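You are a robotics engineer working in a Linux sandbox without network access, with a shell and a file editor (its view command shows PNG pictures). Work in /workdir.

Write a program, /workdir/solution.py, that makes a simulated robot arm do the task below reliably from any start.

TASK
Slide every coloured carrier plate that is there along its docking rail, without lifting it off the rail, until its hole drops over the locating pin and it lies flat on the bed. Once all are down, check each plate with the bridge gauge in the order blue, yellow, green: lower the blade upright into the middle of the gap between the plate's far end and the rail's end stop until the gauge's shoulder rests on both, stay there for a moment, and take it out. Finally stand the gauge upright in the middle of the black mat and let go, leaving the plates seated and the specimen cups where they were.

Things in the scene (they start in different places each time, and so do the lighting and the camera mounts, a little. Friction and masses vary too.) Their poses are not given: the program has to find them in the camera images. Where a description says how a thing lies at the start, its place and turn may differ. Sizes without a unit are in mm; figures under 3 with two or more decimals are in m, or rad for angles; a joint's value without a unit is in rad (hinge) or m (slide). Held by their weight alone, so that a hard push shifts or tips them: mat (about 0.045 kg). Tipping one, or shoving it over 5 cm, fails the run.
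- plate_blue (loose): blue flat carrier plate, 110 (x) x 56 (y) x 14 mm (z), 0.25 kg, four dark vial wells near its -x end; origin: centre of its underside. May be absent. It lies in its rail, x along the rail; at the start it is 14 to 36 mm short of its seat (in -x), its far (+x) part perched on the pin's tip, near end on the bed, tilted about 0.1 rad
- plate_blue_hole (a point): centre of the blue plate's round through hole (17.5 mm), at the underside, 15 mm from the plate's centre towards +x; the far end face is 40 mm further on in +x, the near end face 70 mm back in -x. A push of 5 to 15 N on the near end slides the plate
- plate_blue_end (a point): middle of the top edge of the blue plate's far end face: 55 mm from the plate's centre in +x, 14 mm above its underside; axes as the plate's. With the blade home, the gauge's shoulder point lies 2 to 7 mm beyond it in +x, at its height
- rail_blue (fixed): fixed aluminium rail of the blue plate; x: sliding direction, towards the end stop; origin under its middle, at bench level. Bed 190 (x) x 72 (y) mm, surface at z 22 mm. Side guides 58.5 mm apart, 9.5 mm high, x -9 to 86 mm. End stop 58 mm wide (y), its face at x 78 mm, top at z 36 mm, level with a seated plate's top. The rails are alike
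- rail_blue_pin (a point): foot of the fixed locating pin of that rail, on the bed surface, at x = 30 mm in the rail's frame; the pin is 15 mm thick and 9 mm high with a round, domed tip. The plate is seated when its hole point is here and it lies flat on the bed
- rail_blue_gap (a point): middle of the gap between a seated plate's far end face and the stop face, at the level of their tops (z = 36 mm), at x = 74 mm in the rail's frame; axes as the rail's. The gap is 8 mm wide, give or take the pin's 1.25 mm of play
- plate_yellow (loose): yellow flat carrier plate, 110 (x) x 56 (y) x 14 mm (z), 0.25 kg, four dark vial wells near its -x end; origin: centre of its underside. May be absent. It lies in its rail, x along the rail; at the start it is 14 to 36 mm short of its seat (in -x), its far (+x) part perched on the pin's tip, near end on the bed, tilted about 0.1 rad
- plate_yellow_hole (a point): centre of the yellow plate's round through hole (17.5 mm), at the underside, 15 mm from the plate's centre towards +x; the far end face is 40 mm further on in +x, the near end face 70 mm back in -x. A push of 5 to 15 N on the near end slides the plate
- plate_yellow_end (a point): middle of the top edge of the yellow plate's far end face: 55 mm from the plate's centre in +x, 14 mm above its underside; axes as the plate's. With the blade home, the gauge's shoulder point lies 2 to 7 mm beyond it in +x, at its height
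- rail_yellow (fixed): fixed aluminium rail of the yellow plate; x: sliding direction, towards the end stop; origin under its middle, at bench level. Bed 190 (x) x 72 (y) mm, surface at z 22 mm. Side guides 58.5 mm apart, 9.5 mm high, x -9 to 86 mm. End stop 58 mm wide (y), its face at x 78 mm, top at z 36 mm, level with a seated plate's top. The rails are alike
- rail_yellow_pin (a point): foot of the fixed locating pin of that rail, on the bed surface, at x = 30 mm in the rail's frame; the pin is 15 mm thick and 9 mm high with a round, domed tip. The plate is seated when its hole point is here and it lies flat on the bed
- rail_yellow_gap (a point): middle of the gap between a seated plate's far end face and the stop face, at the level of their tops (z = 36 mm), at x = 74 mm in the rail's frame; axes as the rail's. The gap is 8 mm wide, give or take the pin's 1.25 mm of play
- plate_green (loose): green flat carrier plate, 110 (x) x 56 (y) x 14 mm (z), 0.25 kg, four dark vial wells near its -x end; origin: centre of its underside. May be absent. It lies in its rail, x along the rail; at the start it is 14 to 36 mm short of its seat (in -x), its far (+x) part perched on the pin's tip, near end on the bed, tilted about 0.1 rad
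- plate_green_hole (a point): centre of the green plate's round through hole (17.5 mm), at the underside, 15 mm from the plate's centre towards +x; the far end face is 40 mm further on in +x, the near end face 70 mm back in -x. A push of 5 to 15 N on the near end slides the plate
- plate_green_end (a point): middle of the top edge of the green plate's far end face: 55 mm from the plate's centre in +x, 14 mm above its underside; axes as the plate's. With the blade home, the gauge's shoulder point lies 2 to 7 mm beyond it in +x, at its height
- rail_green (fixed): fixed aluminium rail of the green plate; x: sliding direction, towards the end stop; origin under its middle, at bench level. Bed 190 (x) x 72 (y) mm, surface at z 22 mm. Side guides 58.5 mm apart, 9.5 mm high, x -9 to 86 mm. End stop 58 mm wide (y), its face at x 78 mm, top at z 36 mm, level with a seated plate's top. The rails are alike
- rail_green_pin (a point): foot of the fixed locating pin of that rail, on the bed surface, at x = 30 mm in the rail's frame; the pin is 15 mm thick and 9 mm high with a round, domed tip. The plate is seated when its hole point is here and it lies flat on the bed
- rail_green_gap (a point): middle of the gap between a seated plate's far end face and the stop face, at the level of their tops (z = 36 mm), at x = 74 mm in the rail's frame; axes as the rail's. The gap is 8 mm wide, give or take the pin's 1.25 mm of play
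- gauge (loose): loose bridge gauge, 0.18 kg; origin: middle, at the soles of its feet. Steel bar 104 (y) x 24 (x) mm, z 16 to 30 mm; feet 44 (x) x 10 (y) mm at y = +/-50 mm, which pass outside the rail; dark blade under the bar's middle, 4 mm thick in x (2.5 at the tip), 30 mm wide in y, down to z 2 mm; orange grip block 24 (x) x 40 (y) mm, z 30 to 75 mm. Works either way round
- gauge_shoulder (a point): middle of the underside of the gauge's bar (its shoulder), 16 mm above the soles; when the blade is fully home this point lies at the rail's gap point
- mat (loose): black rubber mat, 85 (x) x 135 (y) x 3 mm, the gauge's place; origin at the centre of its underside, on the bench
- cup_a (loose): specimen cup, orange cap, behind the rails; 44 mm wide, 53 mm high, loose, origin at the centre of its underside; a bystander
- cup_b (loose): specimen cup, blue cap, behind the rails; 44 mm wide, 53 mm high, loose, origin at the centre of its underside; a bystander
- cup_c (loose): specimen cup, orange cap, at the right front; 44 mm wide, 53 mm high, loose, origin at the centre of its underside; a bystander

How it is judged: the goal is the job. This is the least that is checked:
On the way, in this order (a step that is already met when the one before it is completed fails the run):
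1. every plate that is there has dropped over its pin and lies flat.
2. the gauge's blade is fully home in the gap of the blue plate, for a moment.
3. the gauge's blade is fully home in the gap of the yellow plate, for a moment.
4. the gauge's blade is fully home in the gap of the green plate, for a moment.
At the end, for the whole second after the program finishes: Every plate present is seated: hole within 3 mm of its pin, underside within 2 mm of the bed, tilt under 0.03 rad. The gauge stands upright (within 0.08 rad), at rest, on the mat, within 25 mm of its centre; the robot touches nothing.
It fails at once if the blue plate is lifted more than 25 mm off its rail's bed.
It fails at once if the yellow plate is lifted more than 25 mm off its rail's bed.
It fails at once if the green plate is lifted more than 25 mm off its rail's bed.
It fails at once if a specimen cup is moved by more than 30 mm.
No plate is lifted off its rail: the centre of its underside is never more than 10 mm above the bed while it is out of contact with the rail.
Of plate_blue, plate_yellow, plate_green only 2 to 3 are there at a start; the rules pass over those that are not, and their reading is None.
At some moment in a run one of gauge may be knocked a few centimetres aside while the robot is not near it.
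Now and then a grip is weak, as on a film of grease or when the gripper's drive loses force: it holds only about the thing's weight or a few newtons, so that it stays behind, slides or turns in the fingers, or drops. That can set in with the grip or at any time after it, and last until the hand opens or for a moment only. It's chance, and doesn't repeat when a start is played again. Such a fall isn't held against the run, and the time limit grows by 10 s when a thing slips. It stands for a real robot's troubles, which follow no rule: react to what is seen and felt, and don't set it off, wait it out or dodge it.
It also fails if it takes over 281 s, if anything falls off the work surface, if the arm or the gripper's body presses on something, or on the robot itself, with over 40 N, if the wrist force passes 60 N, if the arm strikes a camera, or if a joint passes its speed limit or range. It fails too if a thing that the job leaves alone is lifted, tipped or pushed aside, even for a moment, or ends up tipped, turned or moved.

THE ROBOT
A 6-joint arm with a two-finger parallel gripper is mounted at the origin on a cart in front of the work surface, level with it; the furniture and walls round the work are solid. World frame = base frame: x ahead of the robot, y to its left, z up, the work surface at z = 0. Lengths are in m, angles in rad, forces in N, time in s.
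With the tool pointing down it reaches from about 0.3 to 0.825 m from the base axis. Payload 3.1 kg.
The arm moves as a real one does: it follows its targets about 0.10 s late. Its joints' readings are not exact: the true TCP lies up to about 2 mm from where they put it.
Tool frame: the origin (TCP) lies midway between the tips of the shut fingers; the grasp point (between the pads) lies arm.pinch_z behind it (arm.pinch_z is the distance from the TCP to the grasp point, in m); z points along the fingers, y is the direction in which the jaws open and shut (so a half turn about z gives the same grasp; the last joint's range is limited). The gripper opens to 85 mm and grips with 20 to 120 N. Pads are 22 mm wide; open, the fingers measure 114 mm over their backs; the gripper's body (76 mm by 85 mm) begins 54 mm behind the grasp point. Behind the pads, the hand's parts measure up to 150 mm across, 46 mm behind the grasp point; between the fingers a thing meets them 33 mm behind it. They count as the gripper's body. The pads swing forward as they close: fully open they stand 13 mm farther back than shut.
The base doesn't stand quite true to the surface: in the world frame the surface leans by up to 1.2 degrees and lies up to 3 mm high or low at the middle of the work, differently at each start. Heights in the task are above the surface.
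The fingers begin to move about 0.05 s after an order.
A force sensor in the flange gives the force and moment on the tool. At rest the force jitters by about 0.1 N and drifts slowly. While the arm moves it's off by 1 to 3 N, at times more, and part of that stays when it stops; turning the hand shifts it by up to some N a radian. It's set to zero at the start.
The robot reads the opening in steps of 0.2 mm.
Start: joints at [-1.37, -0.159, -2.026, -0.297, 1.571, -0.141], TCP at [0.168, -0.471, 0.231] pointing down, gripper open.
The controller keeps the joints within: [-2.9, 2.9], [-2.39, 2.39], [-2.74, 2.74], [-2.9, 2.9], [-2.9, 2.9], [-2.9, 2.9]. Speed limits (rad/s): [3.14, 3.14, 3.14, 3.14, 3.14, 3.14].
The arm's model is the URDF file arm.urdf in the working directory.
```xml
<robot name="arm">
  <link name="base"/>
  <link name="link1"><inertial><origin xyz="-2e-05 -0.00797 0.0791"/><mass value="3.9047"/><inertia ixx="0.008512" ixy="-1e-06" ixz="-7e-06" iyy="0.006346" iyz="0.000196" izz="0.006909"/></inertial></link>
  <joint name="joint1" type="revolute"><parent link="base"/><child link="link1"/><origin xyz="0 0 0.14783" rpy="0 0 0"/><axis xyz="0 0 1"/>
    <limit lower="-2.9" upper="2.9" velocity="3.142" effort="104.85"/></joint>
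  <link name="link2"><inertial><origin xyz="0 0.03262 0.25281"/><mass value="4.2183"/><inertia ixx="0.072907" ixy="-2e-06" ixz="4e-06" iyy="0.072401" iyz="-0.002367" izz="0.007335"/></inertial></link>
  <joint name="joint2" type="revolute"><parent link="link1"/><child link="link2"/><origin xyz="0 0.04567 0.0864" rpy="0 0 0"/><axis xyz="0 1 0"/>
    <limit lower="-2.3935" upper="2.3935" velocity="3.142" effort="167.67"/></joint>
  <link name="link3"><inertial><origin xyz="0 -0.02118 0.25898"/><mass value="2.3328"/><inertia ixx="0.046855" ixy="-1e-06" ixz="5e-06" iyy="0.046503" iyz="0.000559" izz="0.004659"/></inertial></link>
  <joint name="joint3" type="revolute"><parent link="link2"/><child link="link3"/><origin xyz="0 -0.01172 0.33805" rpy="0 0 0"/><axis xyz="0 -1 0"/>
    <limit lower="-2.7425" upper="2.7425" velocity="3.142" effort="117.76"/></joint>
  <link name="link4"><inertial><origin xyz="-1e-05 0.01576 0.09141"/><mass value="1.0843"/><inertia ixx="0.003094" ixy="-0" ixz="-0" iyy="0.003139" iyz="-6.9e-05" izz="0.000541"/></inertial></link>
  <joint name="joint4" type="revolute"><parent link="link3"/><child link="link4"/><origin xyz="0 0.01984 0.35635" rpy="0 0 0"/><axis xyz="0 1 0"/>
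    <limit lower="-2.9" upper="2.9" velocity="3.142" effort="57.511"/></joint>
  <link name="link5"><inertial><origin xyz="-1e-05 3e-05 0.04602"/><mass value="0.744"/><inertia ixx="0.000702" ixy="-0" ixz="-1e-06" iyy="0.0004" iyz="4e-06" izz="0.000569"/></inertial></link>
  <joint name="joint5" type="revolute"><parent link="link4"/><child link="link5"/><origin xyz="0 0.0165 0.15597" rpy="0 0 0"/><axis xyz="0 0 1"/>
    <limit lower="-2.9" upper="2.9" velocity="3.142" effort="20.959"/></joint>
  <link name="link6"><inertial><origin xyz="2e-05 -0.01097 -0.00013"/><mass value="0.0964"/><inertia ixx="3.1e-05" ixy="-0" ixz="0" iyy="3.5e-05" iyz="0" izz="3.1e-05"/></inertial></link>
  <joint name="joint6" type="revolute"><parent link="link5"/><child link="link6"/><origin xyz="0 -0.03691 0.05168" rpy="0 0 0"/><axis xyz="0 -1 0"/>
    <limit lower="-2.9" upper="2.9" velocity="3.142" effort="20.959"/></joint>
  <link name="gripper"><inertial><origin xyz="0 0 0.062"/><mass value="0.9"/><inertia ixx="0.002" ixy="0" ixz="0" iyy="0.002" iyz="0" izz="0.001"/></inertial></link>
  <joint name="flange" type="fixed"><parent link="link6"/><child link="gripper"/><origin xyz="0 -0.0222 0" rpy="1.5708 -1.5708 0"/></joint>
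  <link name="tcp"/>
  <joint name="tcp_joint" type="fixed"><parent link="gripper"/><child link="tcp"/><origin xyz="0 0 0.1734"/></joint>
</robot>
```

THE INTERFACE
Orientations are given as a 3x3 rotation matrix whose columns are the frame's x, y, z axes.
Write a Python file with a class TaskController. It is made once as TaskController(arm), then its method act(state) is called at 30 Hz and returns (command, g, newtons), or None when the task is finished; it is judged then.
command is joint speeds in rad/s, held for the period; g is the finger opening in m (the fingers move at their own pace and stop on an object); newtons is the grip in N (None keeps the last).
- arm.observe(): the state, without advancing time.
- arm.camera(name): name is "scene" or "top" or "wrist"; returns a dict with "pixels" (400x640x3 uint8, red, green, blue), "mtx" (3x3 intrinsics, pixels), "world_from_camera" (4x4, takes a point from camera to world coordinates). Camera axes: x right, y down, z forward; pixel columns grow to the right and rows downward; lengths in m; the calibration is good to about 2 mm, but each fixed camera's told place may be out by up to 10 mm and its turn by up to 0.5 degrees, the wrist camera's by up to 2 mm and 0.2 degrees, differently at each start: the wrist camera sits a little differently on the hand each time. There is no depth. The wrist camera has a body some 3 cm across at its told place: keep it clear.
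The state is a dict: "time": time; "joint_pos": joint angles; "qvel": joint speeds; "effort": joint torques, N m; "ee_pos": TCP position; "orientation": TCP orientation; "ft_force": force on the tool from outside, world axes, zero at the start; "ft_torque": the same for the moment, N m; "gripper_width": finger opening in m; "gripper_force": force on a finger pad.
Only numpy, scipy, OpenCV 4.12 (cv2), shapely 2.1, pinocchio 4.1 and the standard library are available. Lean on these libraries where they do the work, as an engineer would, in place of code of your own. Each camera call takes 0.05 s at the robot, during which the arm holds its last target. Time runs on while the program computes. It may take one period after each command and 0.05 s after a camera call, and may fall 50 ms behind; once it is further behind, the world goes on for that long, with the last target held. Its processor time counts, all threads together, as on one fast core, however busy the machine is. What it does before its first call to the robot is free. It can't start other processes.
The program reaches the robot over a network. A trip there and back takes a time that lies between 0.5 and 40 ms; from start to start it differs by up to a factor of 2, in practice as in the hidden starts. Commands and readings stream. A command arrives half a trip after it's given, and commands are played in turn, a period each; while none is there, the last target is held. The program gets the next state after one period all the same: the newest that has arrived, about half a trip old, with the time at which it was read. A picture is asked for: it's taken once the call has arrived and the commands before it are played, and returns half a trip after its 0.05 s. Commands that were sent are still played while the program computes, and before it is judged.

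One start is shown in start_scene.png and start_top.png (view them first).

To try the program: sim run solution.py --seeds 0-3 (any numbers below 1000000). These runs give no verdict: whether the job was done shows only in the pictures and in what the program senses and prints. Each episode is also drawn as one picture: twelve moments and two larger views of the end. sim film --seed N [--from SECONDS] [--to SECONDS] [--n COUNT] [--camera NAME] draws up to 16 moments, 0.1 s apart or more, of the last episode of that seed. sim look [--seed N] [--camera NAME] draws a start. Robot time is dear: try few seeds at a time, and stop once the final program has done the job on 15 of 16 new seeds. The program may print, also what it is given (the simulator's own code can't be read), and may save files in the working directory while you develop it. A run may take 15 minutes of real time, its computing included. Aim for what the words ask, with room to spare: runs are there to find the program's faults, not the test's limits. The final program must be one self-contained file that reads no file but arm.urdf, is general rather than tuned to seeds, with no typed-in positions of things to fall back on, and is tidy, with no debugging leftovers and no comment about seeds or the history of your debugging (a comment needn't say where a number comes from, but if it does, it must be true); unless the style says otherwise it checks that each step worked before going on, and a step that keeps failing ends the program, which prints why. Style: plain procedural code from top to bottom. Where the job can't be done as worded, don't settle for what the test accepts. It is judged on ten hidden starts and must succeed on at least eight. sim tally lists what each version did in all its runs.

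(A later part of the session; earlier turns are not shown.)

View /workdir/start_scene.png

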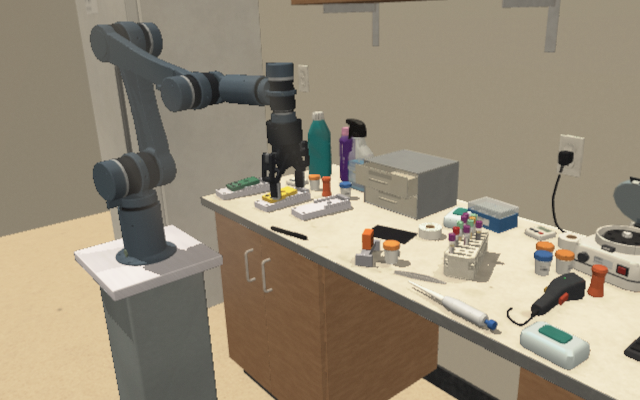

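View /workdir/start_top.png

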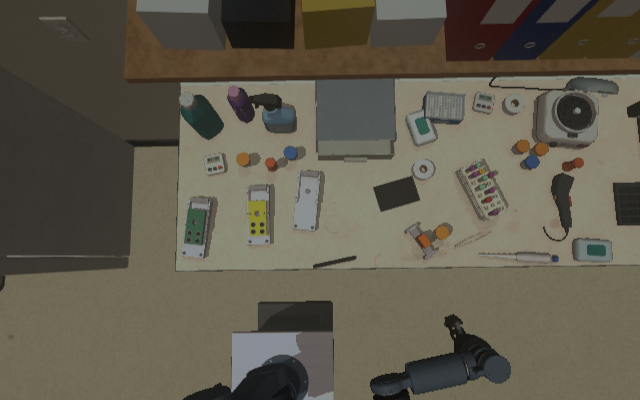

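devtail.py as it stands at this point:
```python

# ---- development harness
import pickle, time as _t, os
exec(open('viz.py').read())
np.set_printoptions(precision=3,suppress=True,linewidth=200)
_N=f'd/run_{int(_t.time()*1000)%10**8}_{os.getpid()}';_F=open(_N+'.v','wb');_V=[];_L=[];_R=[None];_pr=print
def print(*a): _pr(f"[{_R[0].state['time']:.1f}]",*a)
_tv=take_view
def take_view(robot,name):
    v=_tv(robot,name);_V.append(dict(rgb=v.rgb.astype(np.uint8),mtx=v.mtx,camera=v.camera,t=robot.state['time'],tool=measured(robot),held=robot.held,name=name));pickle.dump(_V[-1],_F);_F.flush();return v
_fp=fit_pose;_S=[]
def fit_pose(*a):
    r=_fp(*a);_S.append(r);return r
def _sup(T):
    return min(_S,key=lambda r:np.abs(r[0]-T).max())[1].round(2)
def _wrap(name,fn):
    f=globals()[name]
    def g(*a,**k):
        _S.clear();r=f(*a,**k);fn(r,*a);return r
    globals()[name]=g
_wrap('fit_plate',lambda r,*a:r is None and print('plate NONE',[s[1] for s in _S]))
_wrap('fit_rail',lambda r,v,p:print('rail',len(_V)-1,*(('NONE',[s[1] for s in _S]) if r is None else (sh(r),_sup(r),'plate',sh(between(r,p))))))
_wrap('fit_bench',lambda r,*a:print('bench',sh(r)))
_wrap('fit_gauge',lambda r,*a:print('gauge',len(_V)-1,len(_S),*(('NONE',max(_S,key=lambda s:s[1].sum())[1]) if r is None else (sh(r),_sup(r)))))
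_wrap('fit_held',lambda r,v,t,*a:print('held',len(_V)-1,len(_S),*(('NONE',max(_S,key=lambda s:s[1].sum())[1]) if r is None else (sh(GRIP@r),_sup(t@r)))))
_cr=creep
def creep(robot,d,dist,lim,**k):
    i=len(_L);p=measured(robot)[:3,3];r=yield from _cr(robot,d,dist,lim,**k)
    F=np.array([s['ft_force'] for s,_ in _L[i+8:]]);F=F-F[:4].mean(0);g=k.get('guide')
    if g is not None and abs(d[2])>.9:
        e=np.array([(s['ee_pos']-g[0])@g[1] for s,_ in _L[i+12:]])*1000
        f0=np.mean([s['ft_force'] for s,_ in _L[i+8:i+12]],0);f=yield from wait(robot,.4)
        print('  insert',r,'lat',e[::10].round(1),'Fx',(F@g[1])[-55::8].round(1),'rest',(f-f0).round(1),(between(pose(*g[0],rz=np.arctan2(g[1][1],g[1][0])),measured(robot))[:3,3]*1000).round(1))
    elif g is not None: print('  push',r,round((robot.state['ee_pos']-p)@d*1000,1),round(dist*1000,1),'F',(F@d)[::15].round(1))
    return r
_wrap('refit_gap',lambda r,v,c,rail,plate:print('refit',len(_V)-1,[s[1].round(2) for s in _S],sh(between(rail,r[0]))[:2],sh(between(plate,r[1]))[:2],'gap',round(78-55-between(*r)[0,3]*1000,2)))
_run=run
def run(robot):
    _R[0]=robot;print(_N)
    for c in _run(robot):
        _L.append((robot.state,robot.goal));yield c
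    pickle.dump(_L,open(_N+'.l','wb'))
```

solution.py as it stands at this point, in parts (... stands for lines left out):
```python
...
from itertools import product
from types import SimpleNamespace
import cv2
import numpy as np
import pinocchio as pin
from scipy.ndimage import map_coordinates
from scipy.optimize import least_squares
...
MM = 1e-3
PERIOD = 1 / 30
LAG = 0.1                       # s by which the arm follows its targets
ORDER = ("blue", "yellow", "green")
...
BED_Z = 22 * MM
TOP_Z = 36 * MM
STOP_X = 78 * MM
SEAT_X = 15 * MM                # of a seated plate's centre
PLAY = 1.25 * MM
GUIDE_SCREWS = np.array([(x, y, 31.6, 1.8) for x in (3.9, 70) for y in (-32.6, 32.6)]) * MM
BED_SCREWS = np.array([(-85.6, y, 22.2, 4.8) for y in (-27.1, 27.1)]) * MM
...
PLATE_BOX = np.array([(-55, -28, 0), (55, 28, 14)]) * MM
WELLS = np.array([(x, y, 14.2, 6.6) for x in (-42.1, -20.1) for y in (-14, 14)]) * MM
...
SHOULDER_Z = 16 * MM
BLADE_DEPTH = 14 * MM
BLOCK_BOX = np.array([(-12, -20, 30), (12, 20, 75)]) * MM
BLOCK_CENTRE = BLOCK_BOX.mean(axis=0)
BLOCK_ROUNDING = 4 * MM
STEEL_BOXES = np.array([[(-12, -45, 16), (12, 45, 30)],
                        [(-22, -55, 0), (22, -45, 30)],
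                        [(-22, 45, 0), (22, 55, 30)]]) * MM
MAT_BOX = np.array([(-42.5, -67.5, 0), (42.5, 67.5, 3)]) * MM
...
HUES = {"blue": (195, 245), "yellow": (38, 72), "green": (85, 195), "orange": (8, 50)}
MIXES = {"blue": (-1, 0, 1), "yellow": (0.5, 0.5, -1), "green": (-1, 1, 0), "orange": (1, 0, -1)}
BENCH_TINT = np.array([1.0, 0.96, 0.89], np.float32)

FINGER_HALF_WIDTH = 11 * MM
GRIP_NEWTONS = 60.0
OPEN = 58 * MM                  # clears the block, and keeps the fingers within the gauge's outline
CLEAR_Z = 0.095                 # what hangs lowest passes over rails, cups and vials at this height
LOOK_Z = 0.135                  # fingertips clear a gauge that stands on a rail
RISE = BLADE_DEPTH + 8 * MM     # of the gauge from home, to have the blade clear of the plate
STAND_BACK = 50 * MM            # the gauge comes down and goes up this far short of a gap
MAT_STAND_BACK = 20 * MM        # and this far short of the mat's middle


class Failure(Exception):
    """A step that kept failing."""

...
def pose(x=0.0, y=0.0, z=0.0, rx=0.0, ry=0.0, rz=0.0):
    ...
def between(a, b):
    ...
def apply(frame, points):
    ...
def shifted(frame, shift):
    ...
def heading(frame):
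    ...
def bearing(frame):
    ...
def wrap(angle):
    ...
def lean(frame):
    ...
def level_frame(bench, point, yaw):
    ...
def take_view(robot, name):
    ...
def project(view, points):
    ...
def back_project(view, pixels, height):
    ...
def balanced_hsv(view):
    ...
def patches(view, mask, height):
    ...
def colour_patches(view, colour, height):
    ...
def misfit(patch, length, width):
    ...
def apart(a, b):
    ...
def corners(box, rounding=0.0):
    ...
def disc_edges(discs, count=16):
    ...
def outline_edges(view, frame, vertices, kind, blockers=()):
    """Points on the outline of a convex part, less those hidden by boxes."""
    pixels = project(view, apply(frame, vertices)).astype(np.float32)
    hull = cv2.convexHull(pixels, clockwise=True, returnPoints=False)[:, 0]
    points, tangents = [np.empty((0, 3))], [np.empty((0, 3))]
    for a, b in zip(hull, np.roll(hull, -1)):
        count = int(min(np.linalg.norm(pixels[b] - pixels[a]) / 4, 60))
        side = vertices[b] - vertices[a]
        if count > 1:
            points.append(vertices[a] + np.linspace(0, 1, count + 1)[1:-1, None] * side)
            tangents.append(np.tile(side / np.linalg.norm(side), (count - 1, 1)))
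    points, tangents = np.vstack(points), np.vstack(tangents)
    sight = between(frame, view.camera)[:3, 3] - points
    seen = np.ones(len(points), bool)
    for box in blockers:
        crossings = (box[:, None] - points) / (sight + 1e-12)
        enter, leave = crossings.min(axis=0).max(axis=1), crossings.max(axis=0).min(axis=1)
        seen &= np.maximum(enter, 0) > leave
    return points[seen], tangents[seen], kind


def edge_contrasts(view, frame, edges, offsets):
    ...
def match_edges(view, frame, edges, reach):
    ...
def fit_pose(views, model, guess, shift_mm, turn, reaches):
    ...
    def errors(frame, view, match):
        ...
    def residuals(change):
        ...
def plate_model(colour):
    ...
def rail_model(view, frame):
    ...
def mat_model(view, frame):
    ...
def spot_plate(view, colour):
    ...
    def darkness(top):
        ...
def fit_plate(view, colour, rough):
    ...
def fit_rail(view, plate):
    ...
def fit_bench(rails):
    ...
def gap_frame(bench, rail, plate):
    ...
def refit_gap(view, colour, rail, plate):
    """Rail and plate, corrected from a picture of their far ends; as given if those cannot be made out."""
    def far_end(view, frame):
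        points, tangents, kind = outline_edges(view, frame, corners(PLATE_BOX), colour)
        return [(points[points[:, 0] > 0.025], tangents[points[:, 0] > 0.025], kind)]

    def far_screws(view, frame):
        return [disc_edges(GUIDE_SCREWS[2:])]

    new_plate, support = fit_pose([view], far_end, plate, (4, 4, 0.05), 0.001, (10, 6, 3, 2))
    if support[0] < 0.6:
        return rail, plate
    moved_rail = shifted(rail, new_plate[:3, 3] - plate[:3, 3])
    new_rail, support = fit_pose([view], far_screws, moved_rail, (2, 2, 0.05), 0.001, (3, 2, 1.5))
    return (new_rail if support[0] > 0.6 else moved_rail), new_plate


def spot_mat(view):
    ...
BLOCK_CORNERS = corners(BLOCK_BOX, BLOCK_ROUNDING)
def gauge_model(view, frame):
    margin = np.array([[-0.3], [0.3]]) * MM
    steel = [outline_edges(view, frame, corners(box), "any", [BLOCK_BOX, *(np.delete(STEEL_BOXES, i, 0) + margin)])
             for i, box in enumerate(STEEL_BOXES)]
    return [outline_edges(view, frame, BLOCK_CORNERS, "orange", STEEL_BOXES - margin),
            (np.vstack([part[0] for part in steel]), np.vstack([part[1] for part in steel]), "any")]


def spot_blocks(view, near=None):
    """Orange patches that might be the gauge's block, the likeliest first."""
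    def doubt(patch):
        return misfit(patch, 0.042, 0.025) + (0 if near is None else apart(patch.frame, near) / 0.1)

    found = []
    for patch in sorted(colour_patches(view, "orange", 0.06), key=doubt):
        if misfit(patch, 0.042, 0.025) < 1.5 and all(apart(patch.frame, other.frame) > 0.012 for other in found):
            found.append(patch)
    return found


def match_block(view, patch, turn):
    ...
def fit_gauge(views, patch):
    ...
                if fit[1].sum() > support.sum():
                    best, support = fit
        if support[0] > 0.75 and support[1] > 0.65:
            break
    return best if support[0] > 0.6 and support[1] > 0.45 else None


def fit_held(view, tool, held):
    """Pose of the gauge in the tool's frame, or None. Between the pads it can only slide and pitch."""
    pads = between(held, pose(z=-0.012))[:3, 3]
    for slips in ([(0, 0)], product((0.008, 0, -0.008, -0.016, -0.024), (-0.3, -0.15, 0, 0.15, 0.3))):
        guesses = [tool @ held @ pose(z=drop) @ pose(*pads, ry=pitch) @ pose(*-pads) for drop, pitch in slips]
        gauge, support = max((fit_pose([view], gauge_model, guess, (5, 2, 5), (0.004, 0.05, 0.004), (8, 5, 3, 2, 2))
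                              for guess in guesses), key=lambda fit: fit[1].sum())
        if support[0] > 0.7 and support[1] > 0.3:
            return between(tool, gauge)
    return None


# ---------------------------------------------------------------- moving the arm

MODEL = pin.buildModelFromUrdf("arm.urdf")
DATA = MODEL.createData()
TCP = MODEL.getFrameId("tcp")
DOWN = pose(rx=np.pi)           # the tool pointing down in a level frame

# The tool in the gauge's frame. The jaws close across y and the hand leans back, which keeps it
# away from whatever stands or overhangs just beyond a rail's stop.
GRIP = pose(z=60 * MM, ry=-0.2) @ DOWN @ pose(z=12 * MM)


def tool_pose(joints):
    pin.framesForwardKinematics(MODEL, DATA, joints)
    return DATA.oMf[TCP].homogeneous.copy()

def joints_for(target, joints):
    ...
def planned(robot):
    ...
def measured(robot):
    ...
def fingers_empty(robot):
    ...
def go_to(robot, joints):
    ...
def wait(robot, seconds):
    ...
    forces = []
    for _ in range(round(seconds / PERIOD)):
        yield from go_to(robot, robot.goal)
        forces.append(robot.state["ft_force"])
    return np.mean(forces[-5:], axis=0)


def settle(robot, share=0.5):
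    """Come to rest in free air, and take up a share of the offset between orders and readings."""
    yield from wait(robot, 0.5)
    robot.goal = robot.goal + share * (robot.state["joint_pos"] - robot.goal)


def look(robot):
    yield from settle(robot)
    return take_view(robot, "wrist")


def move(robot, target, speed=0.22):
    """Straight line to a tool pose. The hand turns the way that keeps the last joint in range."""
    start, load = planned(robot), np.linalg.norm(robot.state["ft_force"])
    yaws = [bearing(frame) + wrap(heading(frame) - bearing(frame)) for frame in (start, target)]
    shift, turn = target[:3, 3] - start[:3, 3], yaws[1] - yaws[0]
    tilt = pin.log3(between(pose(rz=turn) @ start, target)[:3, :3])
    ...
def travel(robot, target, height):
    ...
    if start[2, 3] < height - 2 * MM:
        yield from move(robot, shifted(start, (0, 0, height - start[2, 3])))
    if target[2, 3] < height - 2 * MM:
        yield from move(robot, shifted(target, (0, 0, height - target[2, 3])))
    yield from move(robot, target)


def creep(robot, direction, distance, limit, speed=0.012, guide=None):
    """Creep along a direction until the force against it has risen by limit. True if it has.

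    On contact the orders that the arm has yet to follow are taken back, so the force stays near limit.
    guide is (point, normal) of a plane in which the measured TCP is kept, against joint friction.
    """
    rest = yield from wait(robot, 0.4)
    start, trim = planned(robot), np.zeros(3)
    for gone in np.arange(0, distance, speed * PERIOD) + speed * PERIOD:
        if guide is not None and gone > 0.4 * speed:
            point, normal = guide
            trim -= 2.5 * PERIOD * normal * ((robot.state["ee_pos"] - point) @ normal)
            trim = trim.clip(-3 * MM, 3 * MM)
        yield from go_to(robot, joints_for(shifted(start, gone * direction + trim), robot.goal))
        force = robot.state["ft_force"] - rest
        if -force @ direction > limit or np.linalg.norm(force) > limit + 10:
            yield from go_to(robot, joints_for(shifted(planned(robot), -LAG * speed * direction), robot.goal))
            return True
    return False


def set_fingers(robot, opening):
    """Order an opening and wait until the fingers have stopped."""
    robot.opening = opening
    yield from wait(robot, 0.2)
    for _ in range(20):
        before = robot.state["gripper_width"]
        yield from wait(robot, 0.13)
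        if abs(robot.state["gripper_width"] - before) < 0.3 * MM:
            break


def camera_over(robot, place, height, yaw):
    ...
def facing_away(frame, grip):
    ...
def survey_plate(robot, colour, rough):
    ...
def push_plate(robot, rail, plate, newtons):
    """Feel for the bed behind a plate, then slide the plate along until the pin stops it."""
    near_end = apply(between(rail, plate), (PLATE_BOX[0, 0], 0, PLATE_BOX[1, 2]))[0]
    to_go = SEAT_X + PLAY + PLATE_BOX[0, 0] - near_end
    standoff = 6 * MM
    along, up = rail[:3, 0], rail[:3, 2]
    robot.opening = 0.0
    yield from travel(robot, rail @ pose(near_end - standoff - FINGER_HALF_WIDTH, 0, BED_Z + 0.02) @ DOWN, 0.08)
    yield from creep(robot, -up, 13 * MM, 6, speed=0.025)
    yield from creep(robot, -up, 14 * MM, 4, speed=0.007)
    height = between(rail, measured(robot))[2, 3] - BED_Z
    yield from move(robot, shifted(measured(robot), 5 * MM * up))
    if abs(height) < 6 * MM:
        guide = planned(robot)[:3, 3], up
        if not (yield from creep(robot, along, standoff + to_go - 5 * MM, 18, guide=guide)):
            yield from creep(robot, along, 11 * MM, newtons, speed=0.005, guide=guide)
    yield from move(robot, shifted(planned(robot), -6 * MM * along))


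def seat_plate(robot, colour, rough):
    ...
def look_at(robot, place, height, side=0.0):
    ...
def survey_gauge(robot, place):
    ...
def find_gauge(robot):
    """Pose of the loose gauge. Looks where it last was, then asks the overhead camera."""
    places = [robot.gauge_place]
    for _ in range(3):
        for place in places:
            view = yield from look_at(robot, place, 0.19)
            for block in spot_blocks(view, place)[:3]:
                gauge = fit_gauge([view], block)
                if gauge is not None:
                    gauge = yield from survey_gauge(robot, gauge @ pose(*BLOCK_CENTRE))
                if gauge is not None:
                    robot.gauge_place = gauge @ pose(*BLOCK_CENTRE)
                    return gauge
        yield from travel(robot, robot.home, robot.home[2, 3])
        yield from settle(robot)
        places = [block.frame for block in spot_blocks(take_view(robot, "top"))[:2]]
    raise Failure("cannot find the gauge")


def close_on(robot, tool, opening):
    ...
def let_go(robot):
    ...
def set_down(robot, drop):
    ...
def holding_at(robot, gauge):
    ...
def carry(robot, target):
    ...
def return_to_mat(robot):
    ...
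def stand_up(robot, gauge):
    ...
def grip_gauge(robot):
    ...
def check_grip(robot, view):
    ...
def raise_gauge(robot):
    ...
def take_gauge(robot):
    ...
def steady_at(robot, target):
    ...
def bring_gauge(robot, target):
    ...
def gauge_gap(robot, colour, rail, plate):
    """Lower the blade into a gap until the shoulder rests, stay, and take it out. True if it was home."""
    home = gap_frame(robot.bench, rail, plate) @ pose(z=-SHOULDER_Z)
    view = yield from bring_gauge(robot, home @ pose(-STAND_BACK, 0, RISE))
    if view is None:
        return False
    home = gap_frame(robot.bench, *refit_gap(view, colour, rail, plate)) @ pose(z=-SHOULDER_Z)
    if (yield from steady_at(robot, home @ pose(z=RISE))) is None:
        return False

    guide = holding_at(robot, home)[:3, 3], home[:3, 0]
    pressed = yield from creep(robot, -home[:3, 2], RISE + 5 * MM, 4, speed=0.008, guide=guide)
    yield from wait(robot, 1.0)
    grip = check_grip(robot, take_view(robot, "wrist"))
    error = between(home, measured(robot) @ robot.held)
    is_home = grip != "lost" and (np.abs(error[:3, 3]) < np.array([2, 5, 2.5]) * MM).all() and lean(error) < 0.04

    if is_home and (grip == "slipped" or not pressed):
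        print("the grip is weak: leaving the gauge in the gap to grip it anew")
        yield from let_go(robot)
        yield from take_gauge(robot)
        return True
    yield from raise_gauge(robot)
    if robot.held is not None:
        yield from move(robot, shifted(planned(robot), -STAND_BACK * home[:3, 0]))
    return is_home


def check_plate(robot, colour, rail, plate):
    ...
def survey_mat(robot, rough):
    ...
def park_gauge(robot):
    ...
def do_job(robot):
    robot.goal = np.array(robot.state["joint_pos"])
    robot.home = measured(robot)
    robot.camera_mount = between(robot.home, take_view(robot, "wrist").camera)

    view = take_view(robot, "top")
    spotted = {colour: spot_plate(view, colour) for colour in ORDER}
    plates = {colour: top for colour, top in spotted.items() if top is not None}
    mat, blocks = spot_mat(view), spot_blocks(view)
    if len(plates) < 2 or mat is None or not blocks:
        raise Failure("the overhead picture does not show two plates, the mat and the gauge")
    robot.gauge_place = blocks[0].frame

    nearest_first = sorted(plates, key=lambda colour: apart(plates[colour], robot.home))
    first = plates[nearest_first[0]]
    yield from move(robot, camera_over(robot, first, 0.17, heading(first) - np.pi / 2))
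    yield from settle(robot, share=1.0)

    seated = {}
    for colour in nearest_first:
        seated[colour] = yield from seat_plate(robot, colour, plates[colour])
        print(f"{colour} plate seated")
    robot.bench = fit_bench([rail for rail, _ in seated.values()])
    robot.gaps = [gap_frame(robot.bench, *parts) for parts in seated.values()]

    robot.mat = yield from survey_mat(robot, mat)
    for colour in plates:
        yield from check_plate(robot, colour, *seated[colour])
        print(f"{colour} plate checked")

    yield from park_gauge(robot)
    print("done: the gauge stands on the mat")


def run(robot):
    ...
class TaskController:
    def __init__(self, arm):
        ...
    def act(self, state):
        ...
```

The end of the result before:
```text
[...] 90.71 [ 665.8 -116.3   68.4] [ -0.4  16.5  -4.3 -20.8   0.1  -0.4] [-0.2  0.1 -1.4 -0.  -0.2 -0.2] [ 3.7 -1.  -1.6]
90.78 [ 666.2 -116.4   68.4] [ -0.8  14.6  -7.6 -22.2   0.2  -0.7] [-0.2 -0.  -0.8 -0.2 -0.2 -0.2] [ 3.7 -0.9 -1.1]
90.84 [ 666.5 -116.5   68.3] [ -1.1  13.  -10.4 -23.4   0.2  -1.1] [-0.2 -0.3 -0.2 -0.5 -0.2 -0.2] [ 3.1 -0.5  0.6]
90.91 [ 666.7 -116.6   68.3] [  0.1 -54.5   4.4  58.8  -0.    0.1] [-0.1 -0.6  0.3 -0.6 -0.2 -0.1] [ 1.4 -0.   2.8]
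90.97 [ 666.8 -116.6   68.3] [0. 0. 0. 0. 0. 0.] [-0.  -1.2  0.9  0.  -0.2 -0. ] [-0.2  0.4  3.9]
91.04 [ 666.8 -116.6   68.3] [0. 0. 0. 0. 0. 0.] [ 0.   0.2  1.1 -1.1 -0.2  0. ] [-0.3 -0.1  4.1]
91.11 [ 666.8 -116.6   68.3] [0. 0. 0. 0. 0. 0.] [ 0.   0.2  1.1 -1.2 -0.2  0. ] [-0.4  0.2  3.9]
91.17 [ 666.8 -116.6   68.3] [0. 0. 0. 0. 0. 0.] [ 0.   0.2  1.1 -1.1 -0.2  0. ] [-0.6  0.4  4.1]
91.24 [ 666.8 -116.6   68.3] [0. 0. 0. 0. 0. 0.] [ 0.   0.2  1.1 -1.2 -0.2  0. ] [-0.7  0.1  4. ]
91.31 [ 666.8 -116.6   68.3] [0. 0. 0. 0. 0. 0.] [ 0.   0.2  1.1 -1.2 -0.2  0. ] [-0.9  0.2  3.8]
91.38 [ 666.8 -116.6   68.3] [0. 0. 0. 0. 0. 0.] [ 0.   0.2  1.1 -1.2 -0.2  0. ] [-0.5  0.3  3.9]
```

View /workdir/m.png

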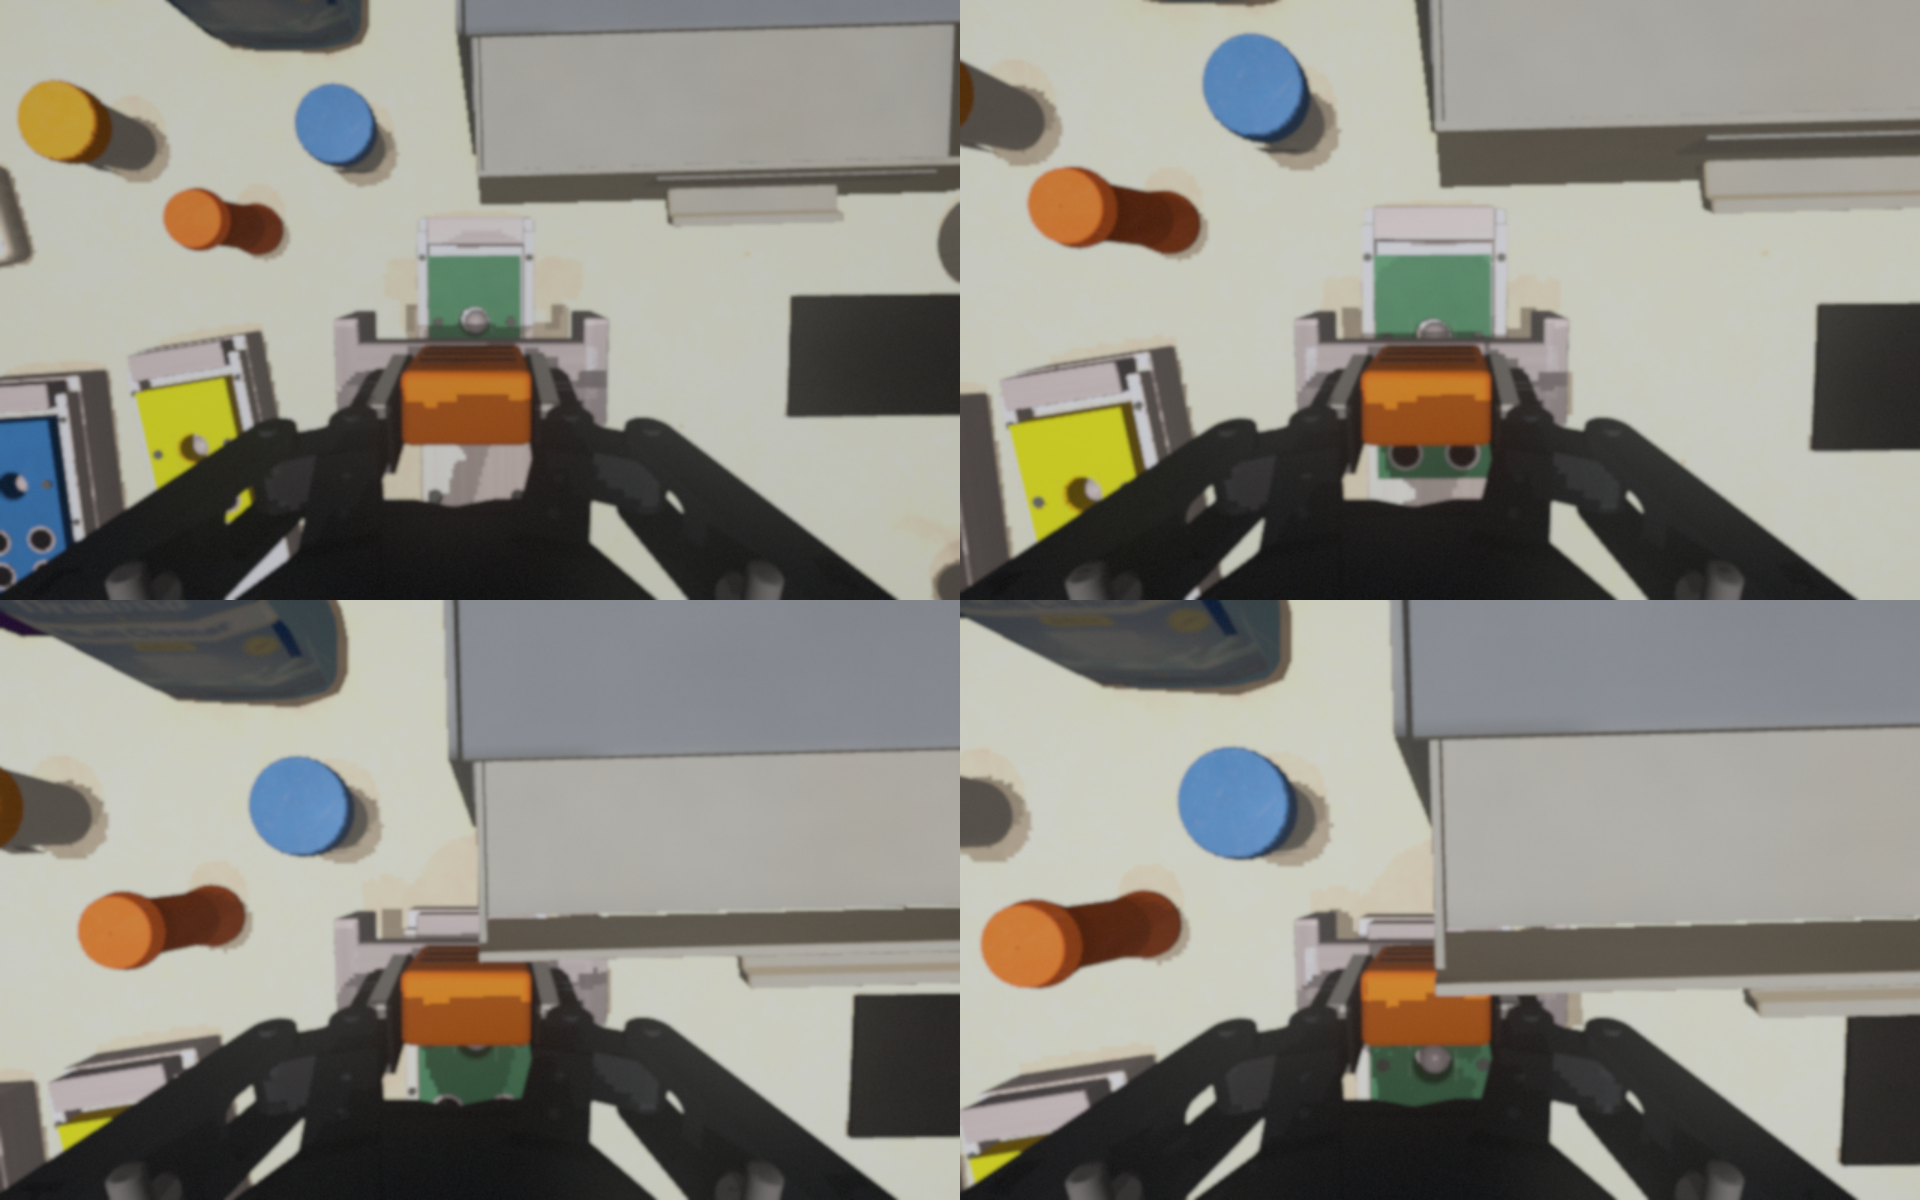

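```bash
cd /workdir; cat > ed.py <<'E'
def load_(f):
    global s,F
    F=f;s=open(f).read()
def rep(a,b,n=1):
    global s
    assert s.count(a)==n,(a,s.count(a));s=s.replace(a,b)
def cut(a,b,new):
    global s
    i=s.index(a);j=s.index(b,i);s=s[:i]+new+s[j:]
def save(): open(F,'w').write(s)
E
python - <<'E'
exec(open('ed.py').read());load_('solution.py')
rep("ry=-0.2) @ DOWN","ry=-0.45) @ DOWN")
rep("just beyond a rail's stop.","just beyond a rail's stop, and puts the wrist camera\n# straight above the gauge.")
cut("def settle(","def move(",'''def look(robot):
    yield from wait(robot, 0.6)
    return take_view(robot, "wrist")


''')
rep("    yield from settle(robot, share=1.0)\n",'''    yield from wait(robot, 1.2)
    robot.goal = np.array(robot.state["joint_pos"])     # the first readings lay off the controller's targets
''')
rep("        yield from settle(robot)\n","        yield from wait(robot, 0.3)\n")
rep("    yield from settle(robot)\n","")
cut("def creep(","def set_fingers",'''def creep(robot, direction, distance, limit, speed=0.012):
    """Creep along a direction until the force against it has risen by limit. True if it has.

    On contact the orders that the arm has yet to follow are taken back, so the force stays near limit.
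    """
    rest = yield from wait(robot, 0.4)
    start = planned(robot)
    for gone in np.arange(0, distance, speed * PERIOD) + speed * PERIOD:
        yield from go_to(robot, joints_for(shifted(start, gone * direction), robot.goal))
        force = robot.state["ft_force"] - rest
        if -force @ direction > limit or np.linalg.norm(force) > limit + 10:
            yield from go_to(robot, joints_for(shifted(start, (gone - LAG * speed) * direction), robot.goal))
            return True
    return False


''')
rep("        guide = planned(robot)[:3, 3], up\n","")
rep(", guide=guide","",3)
rep("    guide = holding_at(robot, home)[:3, 3], home[:3, 0]\n","")
rep("4, speed=0.008)","3.5)")
rep("STAND_BACK = 50 * MM","STAND_BACK = 45 * MM")
rep("(4, 4, 0.05), 0.001","(4, 4, 0.5), 0.001")
cut('def fit_held','\n\n# ------','''def fit_held(view, tool, held):
    """Pose of the gauge in the tool's frame, or None. Between the pads it can only slide and pitch.

    It is sought where it last was, and only if it is not there, over the slips it may have made.
    """
    pads = between(held, pose(z=-0.012))[:3, 3]
    slipped = product((0.008, 0, -0.008, -0.016, -0.024), (-0.3, -0.15, 0, 0.15, 0.3))
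    for slips, reaches in (([(0, 0)], (4, 2, 2)), (slipped, (10, 6, 3, 2, 2))):
        guesses = [tool @ held @ pose(z=drop) @ pose(*pads, ry=pitch) @ pose(*-pads) for drop, pitch in slips]
        gauge, support = max((fit_pose([view], held_model, guess, (5, 2, 5), (0.004, 0.03, 0.004), reaches)
                              for guess in guesses), key=lambda fit: fit[1].sum())
        if support[0] > 0.7 and support[1] > 0.4:
            return between(tool, gauge)
    return None
''')
rep('''def spot_blocks(''','''def held_model(view, frame):
    """The gauge's edges that the fingers do not hide."""
    block, (points, tangents, kind) = gauge_model(view, frame)
    free = (points[:, 0] > 0) & (np.abs(points[:, 1]) > 0.036)
    return [block, (points[free], tangents[free], kind)]


def spot_blocks(''')
rep("pixels[a]) / 4, 60","pixels[a]) / 3, 60")
save()
load_('devtail.py')
cut("def creep(","_wrap('refit_gap'",'''def creep(robot,d,dist,lim,**k):
    i=len(_L);P=planned(robot);p=P[:3,3];r=yield from _cr(robot,d,dist,lim,**k)
    F=np.array([s['ft_force'] for s,_ in _L[i+8:]]);f0=F[:4].mean(0);F=F-f0
    if robot.held is not None and abs(dist-RISE-5*MM)<1e-6:
        n=(P@robot.held)[:3,0];e=np.array([(s['ee_pos']-p)@n for s,_ in _L[i+11:]])*1000
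        f=yield from wait(robot,.4)
        print('  insert',r,'lat',e[::6].round(1),'Fx',(F@n)[-40::8].round(1),'rest',(f-f0).round(1),'end',((robot.state['ee_pos']-p)@(P@robot.held)[:3,:3]*1000).round(1))
    elif abs(d[2])<.1 and dist<.012: print('  push',r,round((robot.state['ee_pos']-p)@d*1000,1),'z',round((robot.state['ee_pos']-p)[2]*1000,1),'q3',robot.goal[2].round(2))
    return r
''')
save()
E
cat solution.py devtail.py > dev.py; sim run dev.py --seeds 2; sim run dev.py --seeds 21
```

```text
seed 2: ran (204.14 s, 14.09 s of it while the program computed)
  peaks (forces smoothed over 0.04 s; joint_speed as a share of its limit): {'wrist_N': 19.78, 'joint_speed': 0.66}
  printed:
    [0.0] d/run_27487125_2195
    [5.0] rail 2 [ 571.476 -231.203   -4.044    0.008   -0.005   -0.081] [1. 1.] plate [-17.346  -0.257  25.67   -0.003  -0.078  -0.002]
    [15.0]   push True 6.3 z -0.1 q3 -2.06
    [18.0] rail 3 [ 571.506 -231.344   -3.621    0.005   -0.007   -0.082] [1. 1.] plate [16.031  0.049 20.573  0.007 -0.004  0.015]
    [18.0] yellow plate seated
    [19.8] rail 4 [499.957 -65.129  -1.388   0.008  -0.009   0.036] [1. 1.] plate [-12.125  -0.287  24.915  -0.004  -0.07    0.001]
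    [29.2]   push True 6.3 z -0.1 q3 -2.43
    [32.2] rail 5 [499.754 -65.151  -1.667   0.009  -0.004   0.036] [1. 1.] plate [16.101  0.162 20.405 -0.003 -0.008  0.001]
    [32.2] blue plate seated
    [34.0] rail 6 [459.976 118.461   0.986   0.011  -0.003  -0.024] [1. 1.] plate [-14.483  -0.232  25.139  -0.003  -0.08    0.001]
    [43.5]   push True 6.1 z -0.1 q3 -2.51
    [46.5] rail 7 [460.014 118.366   1.073   0.01   -0.004  -0.024] [1. 1.] plate [15.882 -0.354 19.985 -0.008 -0.003 -0.001]
    [46.5] green plate seated
    [46.5] bench [ 0.     0.    -3.056  0.015 -0.005 -0.   ]
    [51.9] gauge 9 6 [ 451.975 -415.657   -5.08     0.01    -0.024    2.63 ] [0.83 0.88]
    [54.6] gauge 11 6 [ 451.557 -416.214   -7.391    0.006   -0.022    2.635] [0.89 0.78]
    [59.3] held 12 26 NONE [0.651 0.849]
    [59.3] missed the gauge
    [63.7] gauge 13 6 [ 446.963 -419.376  -19.525    0.048    0.032    2.607] [0.89 0.69]
    [66.2] gauge 15 6 [ 450.846 -417.614   -7.455    0.005   -0.022    2.629] [0.89 0.82]
    [71.0] held 16 26 [-0.838 -1.427 -1.736  0.001  0.005 -0.001] [0.84 0.68]
    [73.3] held 17 1 [-0.695 -1.678 -2.693 -0.001  0.001 -0.002] [0.84 0.48]
    [76.5] held 18 1 [-1.088 -1.474 -0.255 -0.002  0.007 -0.001] [0.84 0.83]
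    [77.7] held 19 1 [-1.149 -1.276 -0.699 -0.001  0.007 -0.   ] [0.92 0.76]
    [77.7] refit 19 [array([0.96]), array([1.])] [ 0.802 -1.836] [ 0.372 -2.172] gap 7.21
    [78.8] held 20 1 [-1.086 -1.323 -0.862  0.     0.005 -0.   ] [0.87 0.73]
    [81.9]   insert True lat [-0.  -0.4 -0.6 -0.1 -0.1 -0.  -0.   0.  -0.  -0.  -0.   0.5] Fx [-0.4  0.5 -0.2 -0.1  0.1] rest [-0.3 -0.   5. ] end [  0.8  -0.6 -24. ]
    [82.9] held 21 1 [-1.413 -1.297 -0.781  0.001  0.01  -0.001] [0.92 0.76]
    [84.6] held 22 1 [-1.108 -1.311 -0.853  0.001  0.006 -0.001] [0.9  0.73]
    [85.1] blue plate checked
    [87.5] held 23 26 NONE [0.698 0.745]
    [87.5] lost hold of the gauge
    [101.2] gauge 24 6 [ 550.361 -397.836   -0.408    0.008    0.011    0.215] [0.86 1.  ]
    [103.8] gauge 26 42 [ 547.136 -398.953   -1.858    0.004    0.05     0.257] [0.78 0.63]
    [109.2] held 27 1 [ 1.752 -1.071  0.684  0.    -0.025 -0.002] [0.77 0.73]
    [110.9] held 28 1 [ 1.873 -1.212 -1.69  -0.002 -0.026 -0.003] [0.82 0.54]
    [113.3] held 29 26 [ 1.359 -1.187  0.201  0.    -0.022 -0.003] [0.76 0.55]
    [115.3] held 30 26 [ 1.137 -1.313 -2.283 -0.002 -0.017 -0.003] [0.73 0.63]
    [115.3] the gauge has slipped in the fingers
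    [116.9] held 31 26 [-10.217  -1.342  -0.329  -0.003   0.143  -0.004] [0.71 0.53]
    [116.9] the gauge has slipped in the fingers
    [118.8] held 32 1 [-9.898 -1.241 -0.118 -0.003  0.139 -0.005] [0.76 0.55]
    [118.8] refit 32 [array([0.73]), array([0.97])] [ 0.571 -1.96 ] [-0.075 -1.885] gap 7.4
    [120.0] held 33 1 [-9.767 -1.252 -0.616 -0.004  0.137 -0.005] [0.75 0.53]
    [121.9]   insert True lat [-0.1 -0.1 -0.4 -0.2 -0.2  0.4] Fx [-0.2 -0.   0.7  0.6 -0.3] rest [-0.5  0.8  5.7] end [ 0.7 -0.8 -9.4]
    [122.9] held 34 1 [-9.902 -1.284 -0.159 -0.004  0.139 -0.005] [0.75 0.53]
    [124.6] held 35 1 [-9.752 -1.245 -0.525 -0.004  0.138 -0.005] [0.75 0.59]
    [126.6] held 36 26 [ 0.94  -1.533 -2.186 -0.006 -0.012 -0.005] [0.88 0.48]
    [126.6] the gauge has slipped in the fingers
    [128.5] held 37 26 [ 1.273 -1.765 -1.405 -0.009 -0.022 -0.005] [0.78 0.64]
    [130.4] held 38 1 [ 1.567 -1.544 -2.394 -0.007 -0.024 -0.006] [0.71 0.64]
    [130.4] refit 38 [array([0.96]), array([1.])] [ 0.534 -1.876] [ 0.281 -2.001] gap 7.01
    [131.6] held 39 26 NONE [0.695 0.68 ]
    [131.6] lost hold of the gauge
    [145.8] gauge 40 42 [ 553.226 -397.414   -0.932    0.018    0.006    0.185] [0.69 1.  ]
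    [149.1] gauge 42 42 [ 552.937 -397.705   -2.459    0.016    0.004    0.181] [0.7  0.95]
    [154.5] held 43 1 [-0.124 -0.653  1.626  0.002  0.004 -0.   ] [0.84 0.94]
    [156.2] held 44 1 [-0.057 -0.921 -0.953  0.001  0.004 -0.001] [0.98 0.73]
    [156.2] the gauge has slipped in the fingers
    [161.6] gauge 45 42 [ 553.079 -398.115   -0.521    0.021    0.009    0.178] [0.75 1.  ]
    [164.8] gauge 47 42 [ 552.691 -398.271   -1.976    0.019    0.007    0.179] [0.7  0.93]
    [169.7] held 48 1 [-0.298 -0.576  0.924  0.002  0.004 -0.002] [0.86 0.83]
    [171.3] held 49 1 [-0.16  -1.142 -2.69   0.     0.001 -0.002] [0.89 0.92]
    [171.3] the gauge has slipped in the fingers
    [176.8] gauge 50 6 [ 552.762 -398.746   -0.641    0.018    0.01     0.179] [0.86 0.99]
    [179.3] gauge 52 42 [ 549.431 -399.389   -2.24     0.015    0.049    0.134] [0.75 0.68]
    [184.6] held 53 1 [ 0.417 -0.917 -0.501  0.    -0.003  0.001] [0.86 0.73]
    [186.3] held 54 1 [ 1.079 -0.9   -1.89   0.001 -0.017  0.002] [0.87 0.73]
    [188.7] held 55 1 [ 0.969 -1.021 -0.995 -0.001 -0.017  0.001] [0.84 0.69]
    [190.0] held 56 1 [-0.107 -0.969 -1.31   0.    -0.002  0.002] [0.76 0.65]
    [190.0] refit 56 [array([0.98]), array([1.])] [ 0.626 -1.976] [ 0.029 -2.072] gap 7.35
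    [191.1] held 57 26 NONE [0.645 0.56 ]
    [191.1] lost hold of the gauge
    [202.7] stopped: the blade does not go home in the gap of the yellow plate
seed 2 drawn, picture: /workdir/pics/film_7_2.png
1 run
seed 21: ran (119.97 s, 13.87 s of it while the program computed)
  peaks (forces smoothed over 0.04 s; joint_speed as a share of its limit): {'wrist_N': 19.74, 'joint_speed': 0.65}
  printed:
    [0.0] d/run_27819220_2215
    [5.1] rail 2 [ 555.12  -149.904    1.302   -0.002    0.013    0.179] [1. 1.] plate [-10.907   0.242  26.163   0.001  -0.093   0.002]
    [14.4]   push True 5.9 z -0.2 q3 -2.17
    [17.4] rail 3 [ 555.151 -149.887    1.431   -0.001    0.014    0.179] [1. 1.] plate [16.025  0.784 20.612  0.001 -0.007  0.005]
    [17.4] green plate seated
    [19.5] rail 4 [466.489 130.004   0.728  -0.001   0.013   0.05 ] [1. 1.] plate [-5.856  0.264 26.265  0.003 -0.095  0.001]
    [28.4]   push True 5.8 z -0.2 q3 -2.47
    [31.3] rail 5 [466.34  129.878   0.618  -0.005   0.016   0.049] [1. 1.] plate [16.304  0.096 21.717  0.009 -0.017  0.001]
    [31.3] blue plate seated
    [31.3] bench [ 0.     0.     8.125 -0.007  0.014 -0.   ]
    [36.5] gauge 7 42 [ 387.155 -333.867   -0.82     0.024    0.034    2.813] [0.75 0.88]
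    [40.0] gauge 9 42 [ 384.874 -336.148    6.822   -0.011    0.029   -0.327] [0.75 0.87]
    [45.5] held 10 1 [-0.608 -1.074 -0.157 -0.003 -0.007 -0.001] [0.9  0.83]
    [47.2] held 11 1 [-0.782 -1.148 -0.119 -0.004 -0.004 -0.001] [0.92 0.75]
    [50.8] held 12 1 [-0.726 -1.151 -0.07  -0.004 -0.004 -0.   ] [0.98 0.75]
    [52.0] held 13 1 [-0.919 -1.119 -0.027 -0.004 -0.002 -0.   ] [1.   0.77]
    [52.0] refit 13 [array([1.]), array([1.])] [2.111 0.543] [1.485 0.66 ] gap 7.32
    [53.2] held 14 1 [-0.766 -1.094 -0.307 -0.003 -0.005  0.001] [1.   0.77]
    [56.0]   insert True lat [ 0.1 -0.2 -0.4  0.1  0.1  0.1  0.1  0.1  0.1  0.1  0.4] Fx [-0.1  0.2  0.4  0.5  0.5] rest [0.1 0.8 3.9] end [  0.8  -0.4 -21.9]
    [57.0] held 15 1 [-0.864 -1.146 -0.166 -0.004 -0.003 -0.   ] [1.   0.75]
    [58.7] held 16 1 [-0.667 -1.108 -0.175 -0.004 -0.006  0.   ] [1.   0.77]
    [59.3] blue plate checked
    [61.9] held 17 1 [-1.117 -1.071  0.093 -0.003  0.001  0.   ] [0.95 0.77]
    [63.1] held 18 1 [-0.918 -1.261 -0.375 -0.005 -0.002 -0.   ] [1.   0.75]
    [63.1] refit 18 [array([0.98]), array([1.])] [1.953 0.275] [1.542 0.551] gap 7.19
    [64.3] held 19 1 [-0.86  -1.155 -0.256 -0.004 -0.004  0.   ] [1.   0.79]
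    [67.2]   insert True lat [-0.2 -0.4 -0.5 -0.3 -0.3 -0.3  0.  -0.1 -0.2  0.1  0.3] Fx [ 0.2 -0.1  0.2  0.  -0.8] rest [-0.5 -0.3  5.3] end [  0.9  -0.7 -21.8]
    [68.2] held 20 1 [-0.91  -1.113 -0.147 -0.004 -0.003 -0.001] [0.98 0.75]
    [69.8] held 21 1 [-0.867 -1.127 -0.224 -0.004 -0.003  0.001] [1.   0.77]
    [70.4] green plate checked
    [72.9] held 22 1 [-0.754 -1.132 -0.114 -0.004 -0.004 -0.   ] [0.84 0.9 ]
    [74.2] held 23 1 [-0.872 -1.091 -0.002 -0.003 -0.002 -0.   ] [0.97 1.  ]
    [79.8] gauge 25 42 [ 509.567 -350.017    8.657    0.017    0.014    3.011] [0.73 0.95]
    [83.1] gauge 27 42 NONE [0.585 0.896]
    [83.1] gauge 27 42 NONE [0.567 0.328]
    [89.1] gauge 29 42 [ 509.662 -349.9      9.271   -0.008    0.011   -0.133] [0.7  0.99]
    [92.4] gauge 31 42 NONE [0.585 0.901]
    [92.4] gauge 31 42 NONE [0.533 0.367]
    [97.2] gauge 32 42 NONE [0.643 0.1  ]
    [97.2] gauge 32 42 NONE [0.571 0.212]
    [105.2] gauge 34 42 [ 509.656 -349.88     9.315    0.02     0.008    3.011] [0.67 0.98]
    [108.6] gauge 36 42 NONE [0.595 0.902]
    [108.6] gauge 36 42 NONE [0.533 0.318]
    [112.7] gauge 37 42 NONE [0.625 0.1  ]
    [112.7] gauge 37 42 NONE [0.571 0.193]
    [118.6] stopped: cannot find the gauge
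seed 21 drawn, picture: /workdir/pics/film_8_21.png
1 run
```

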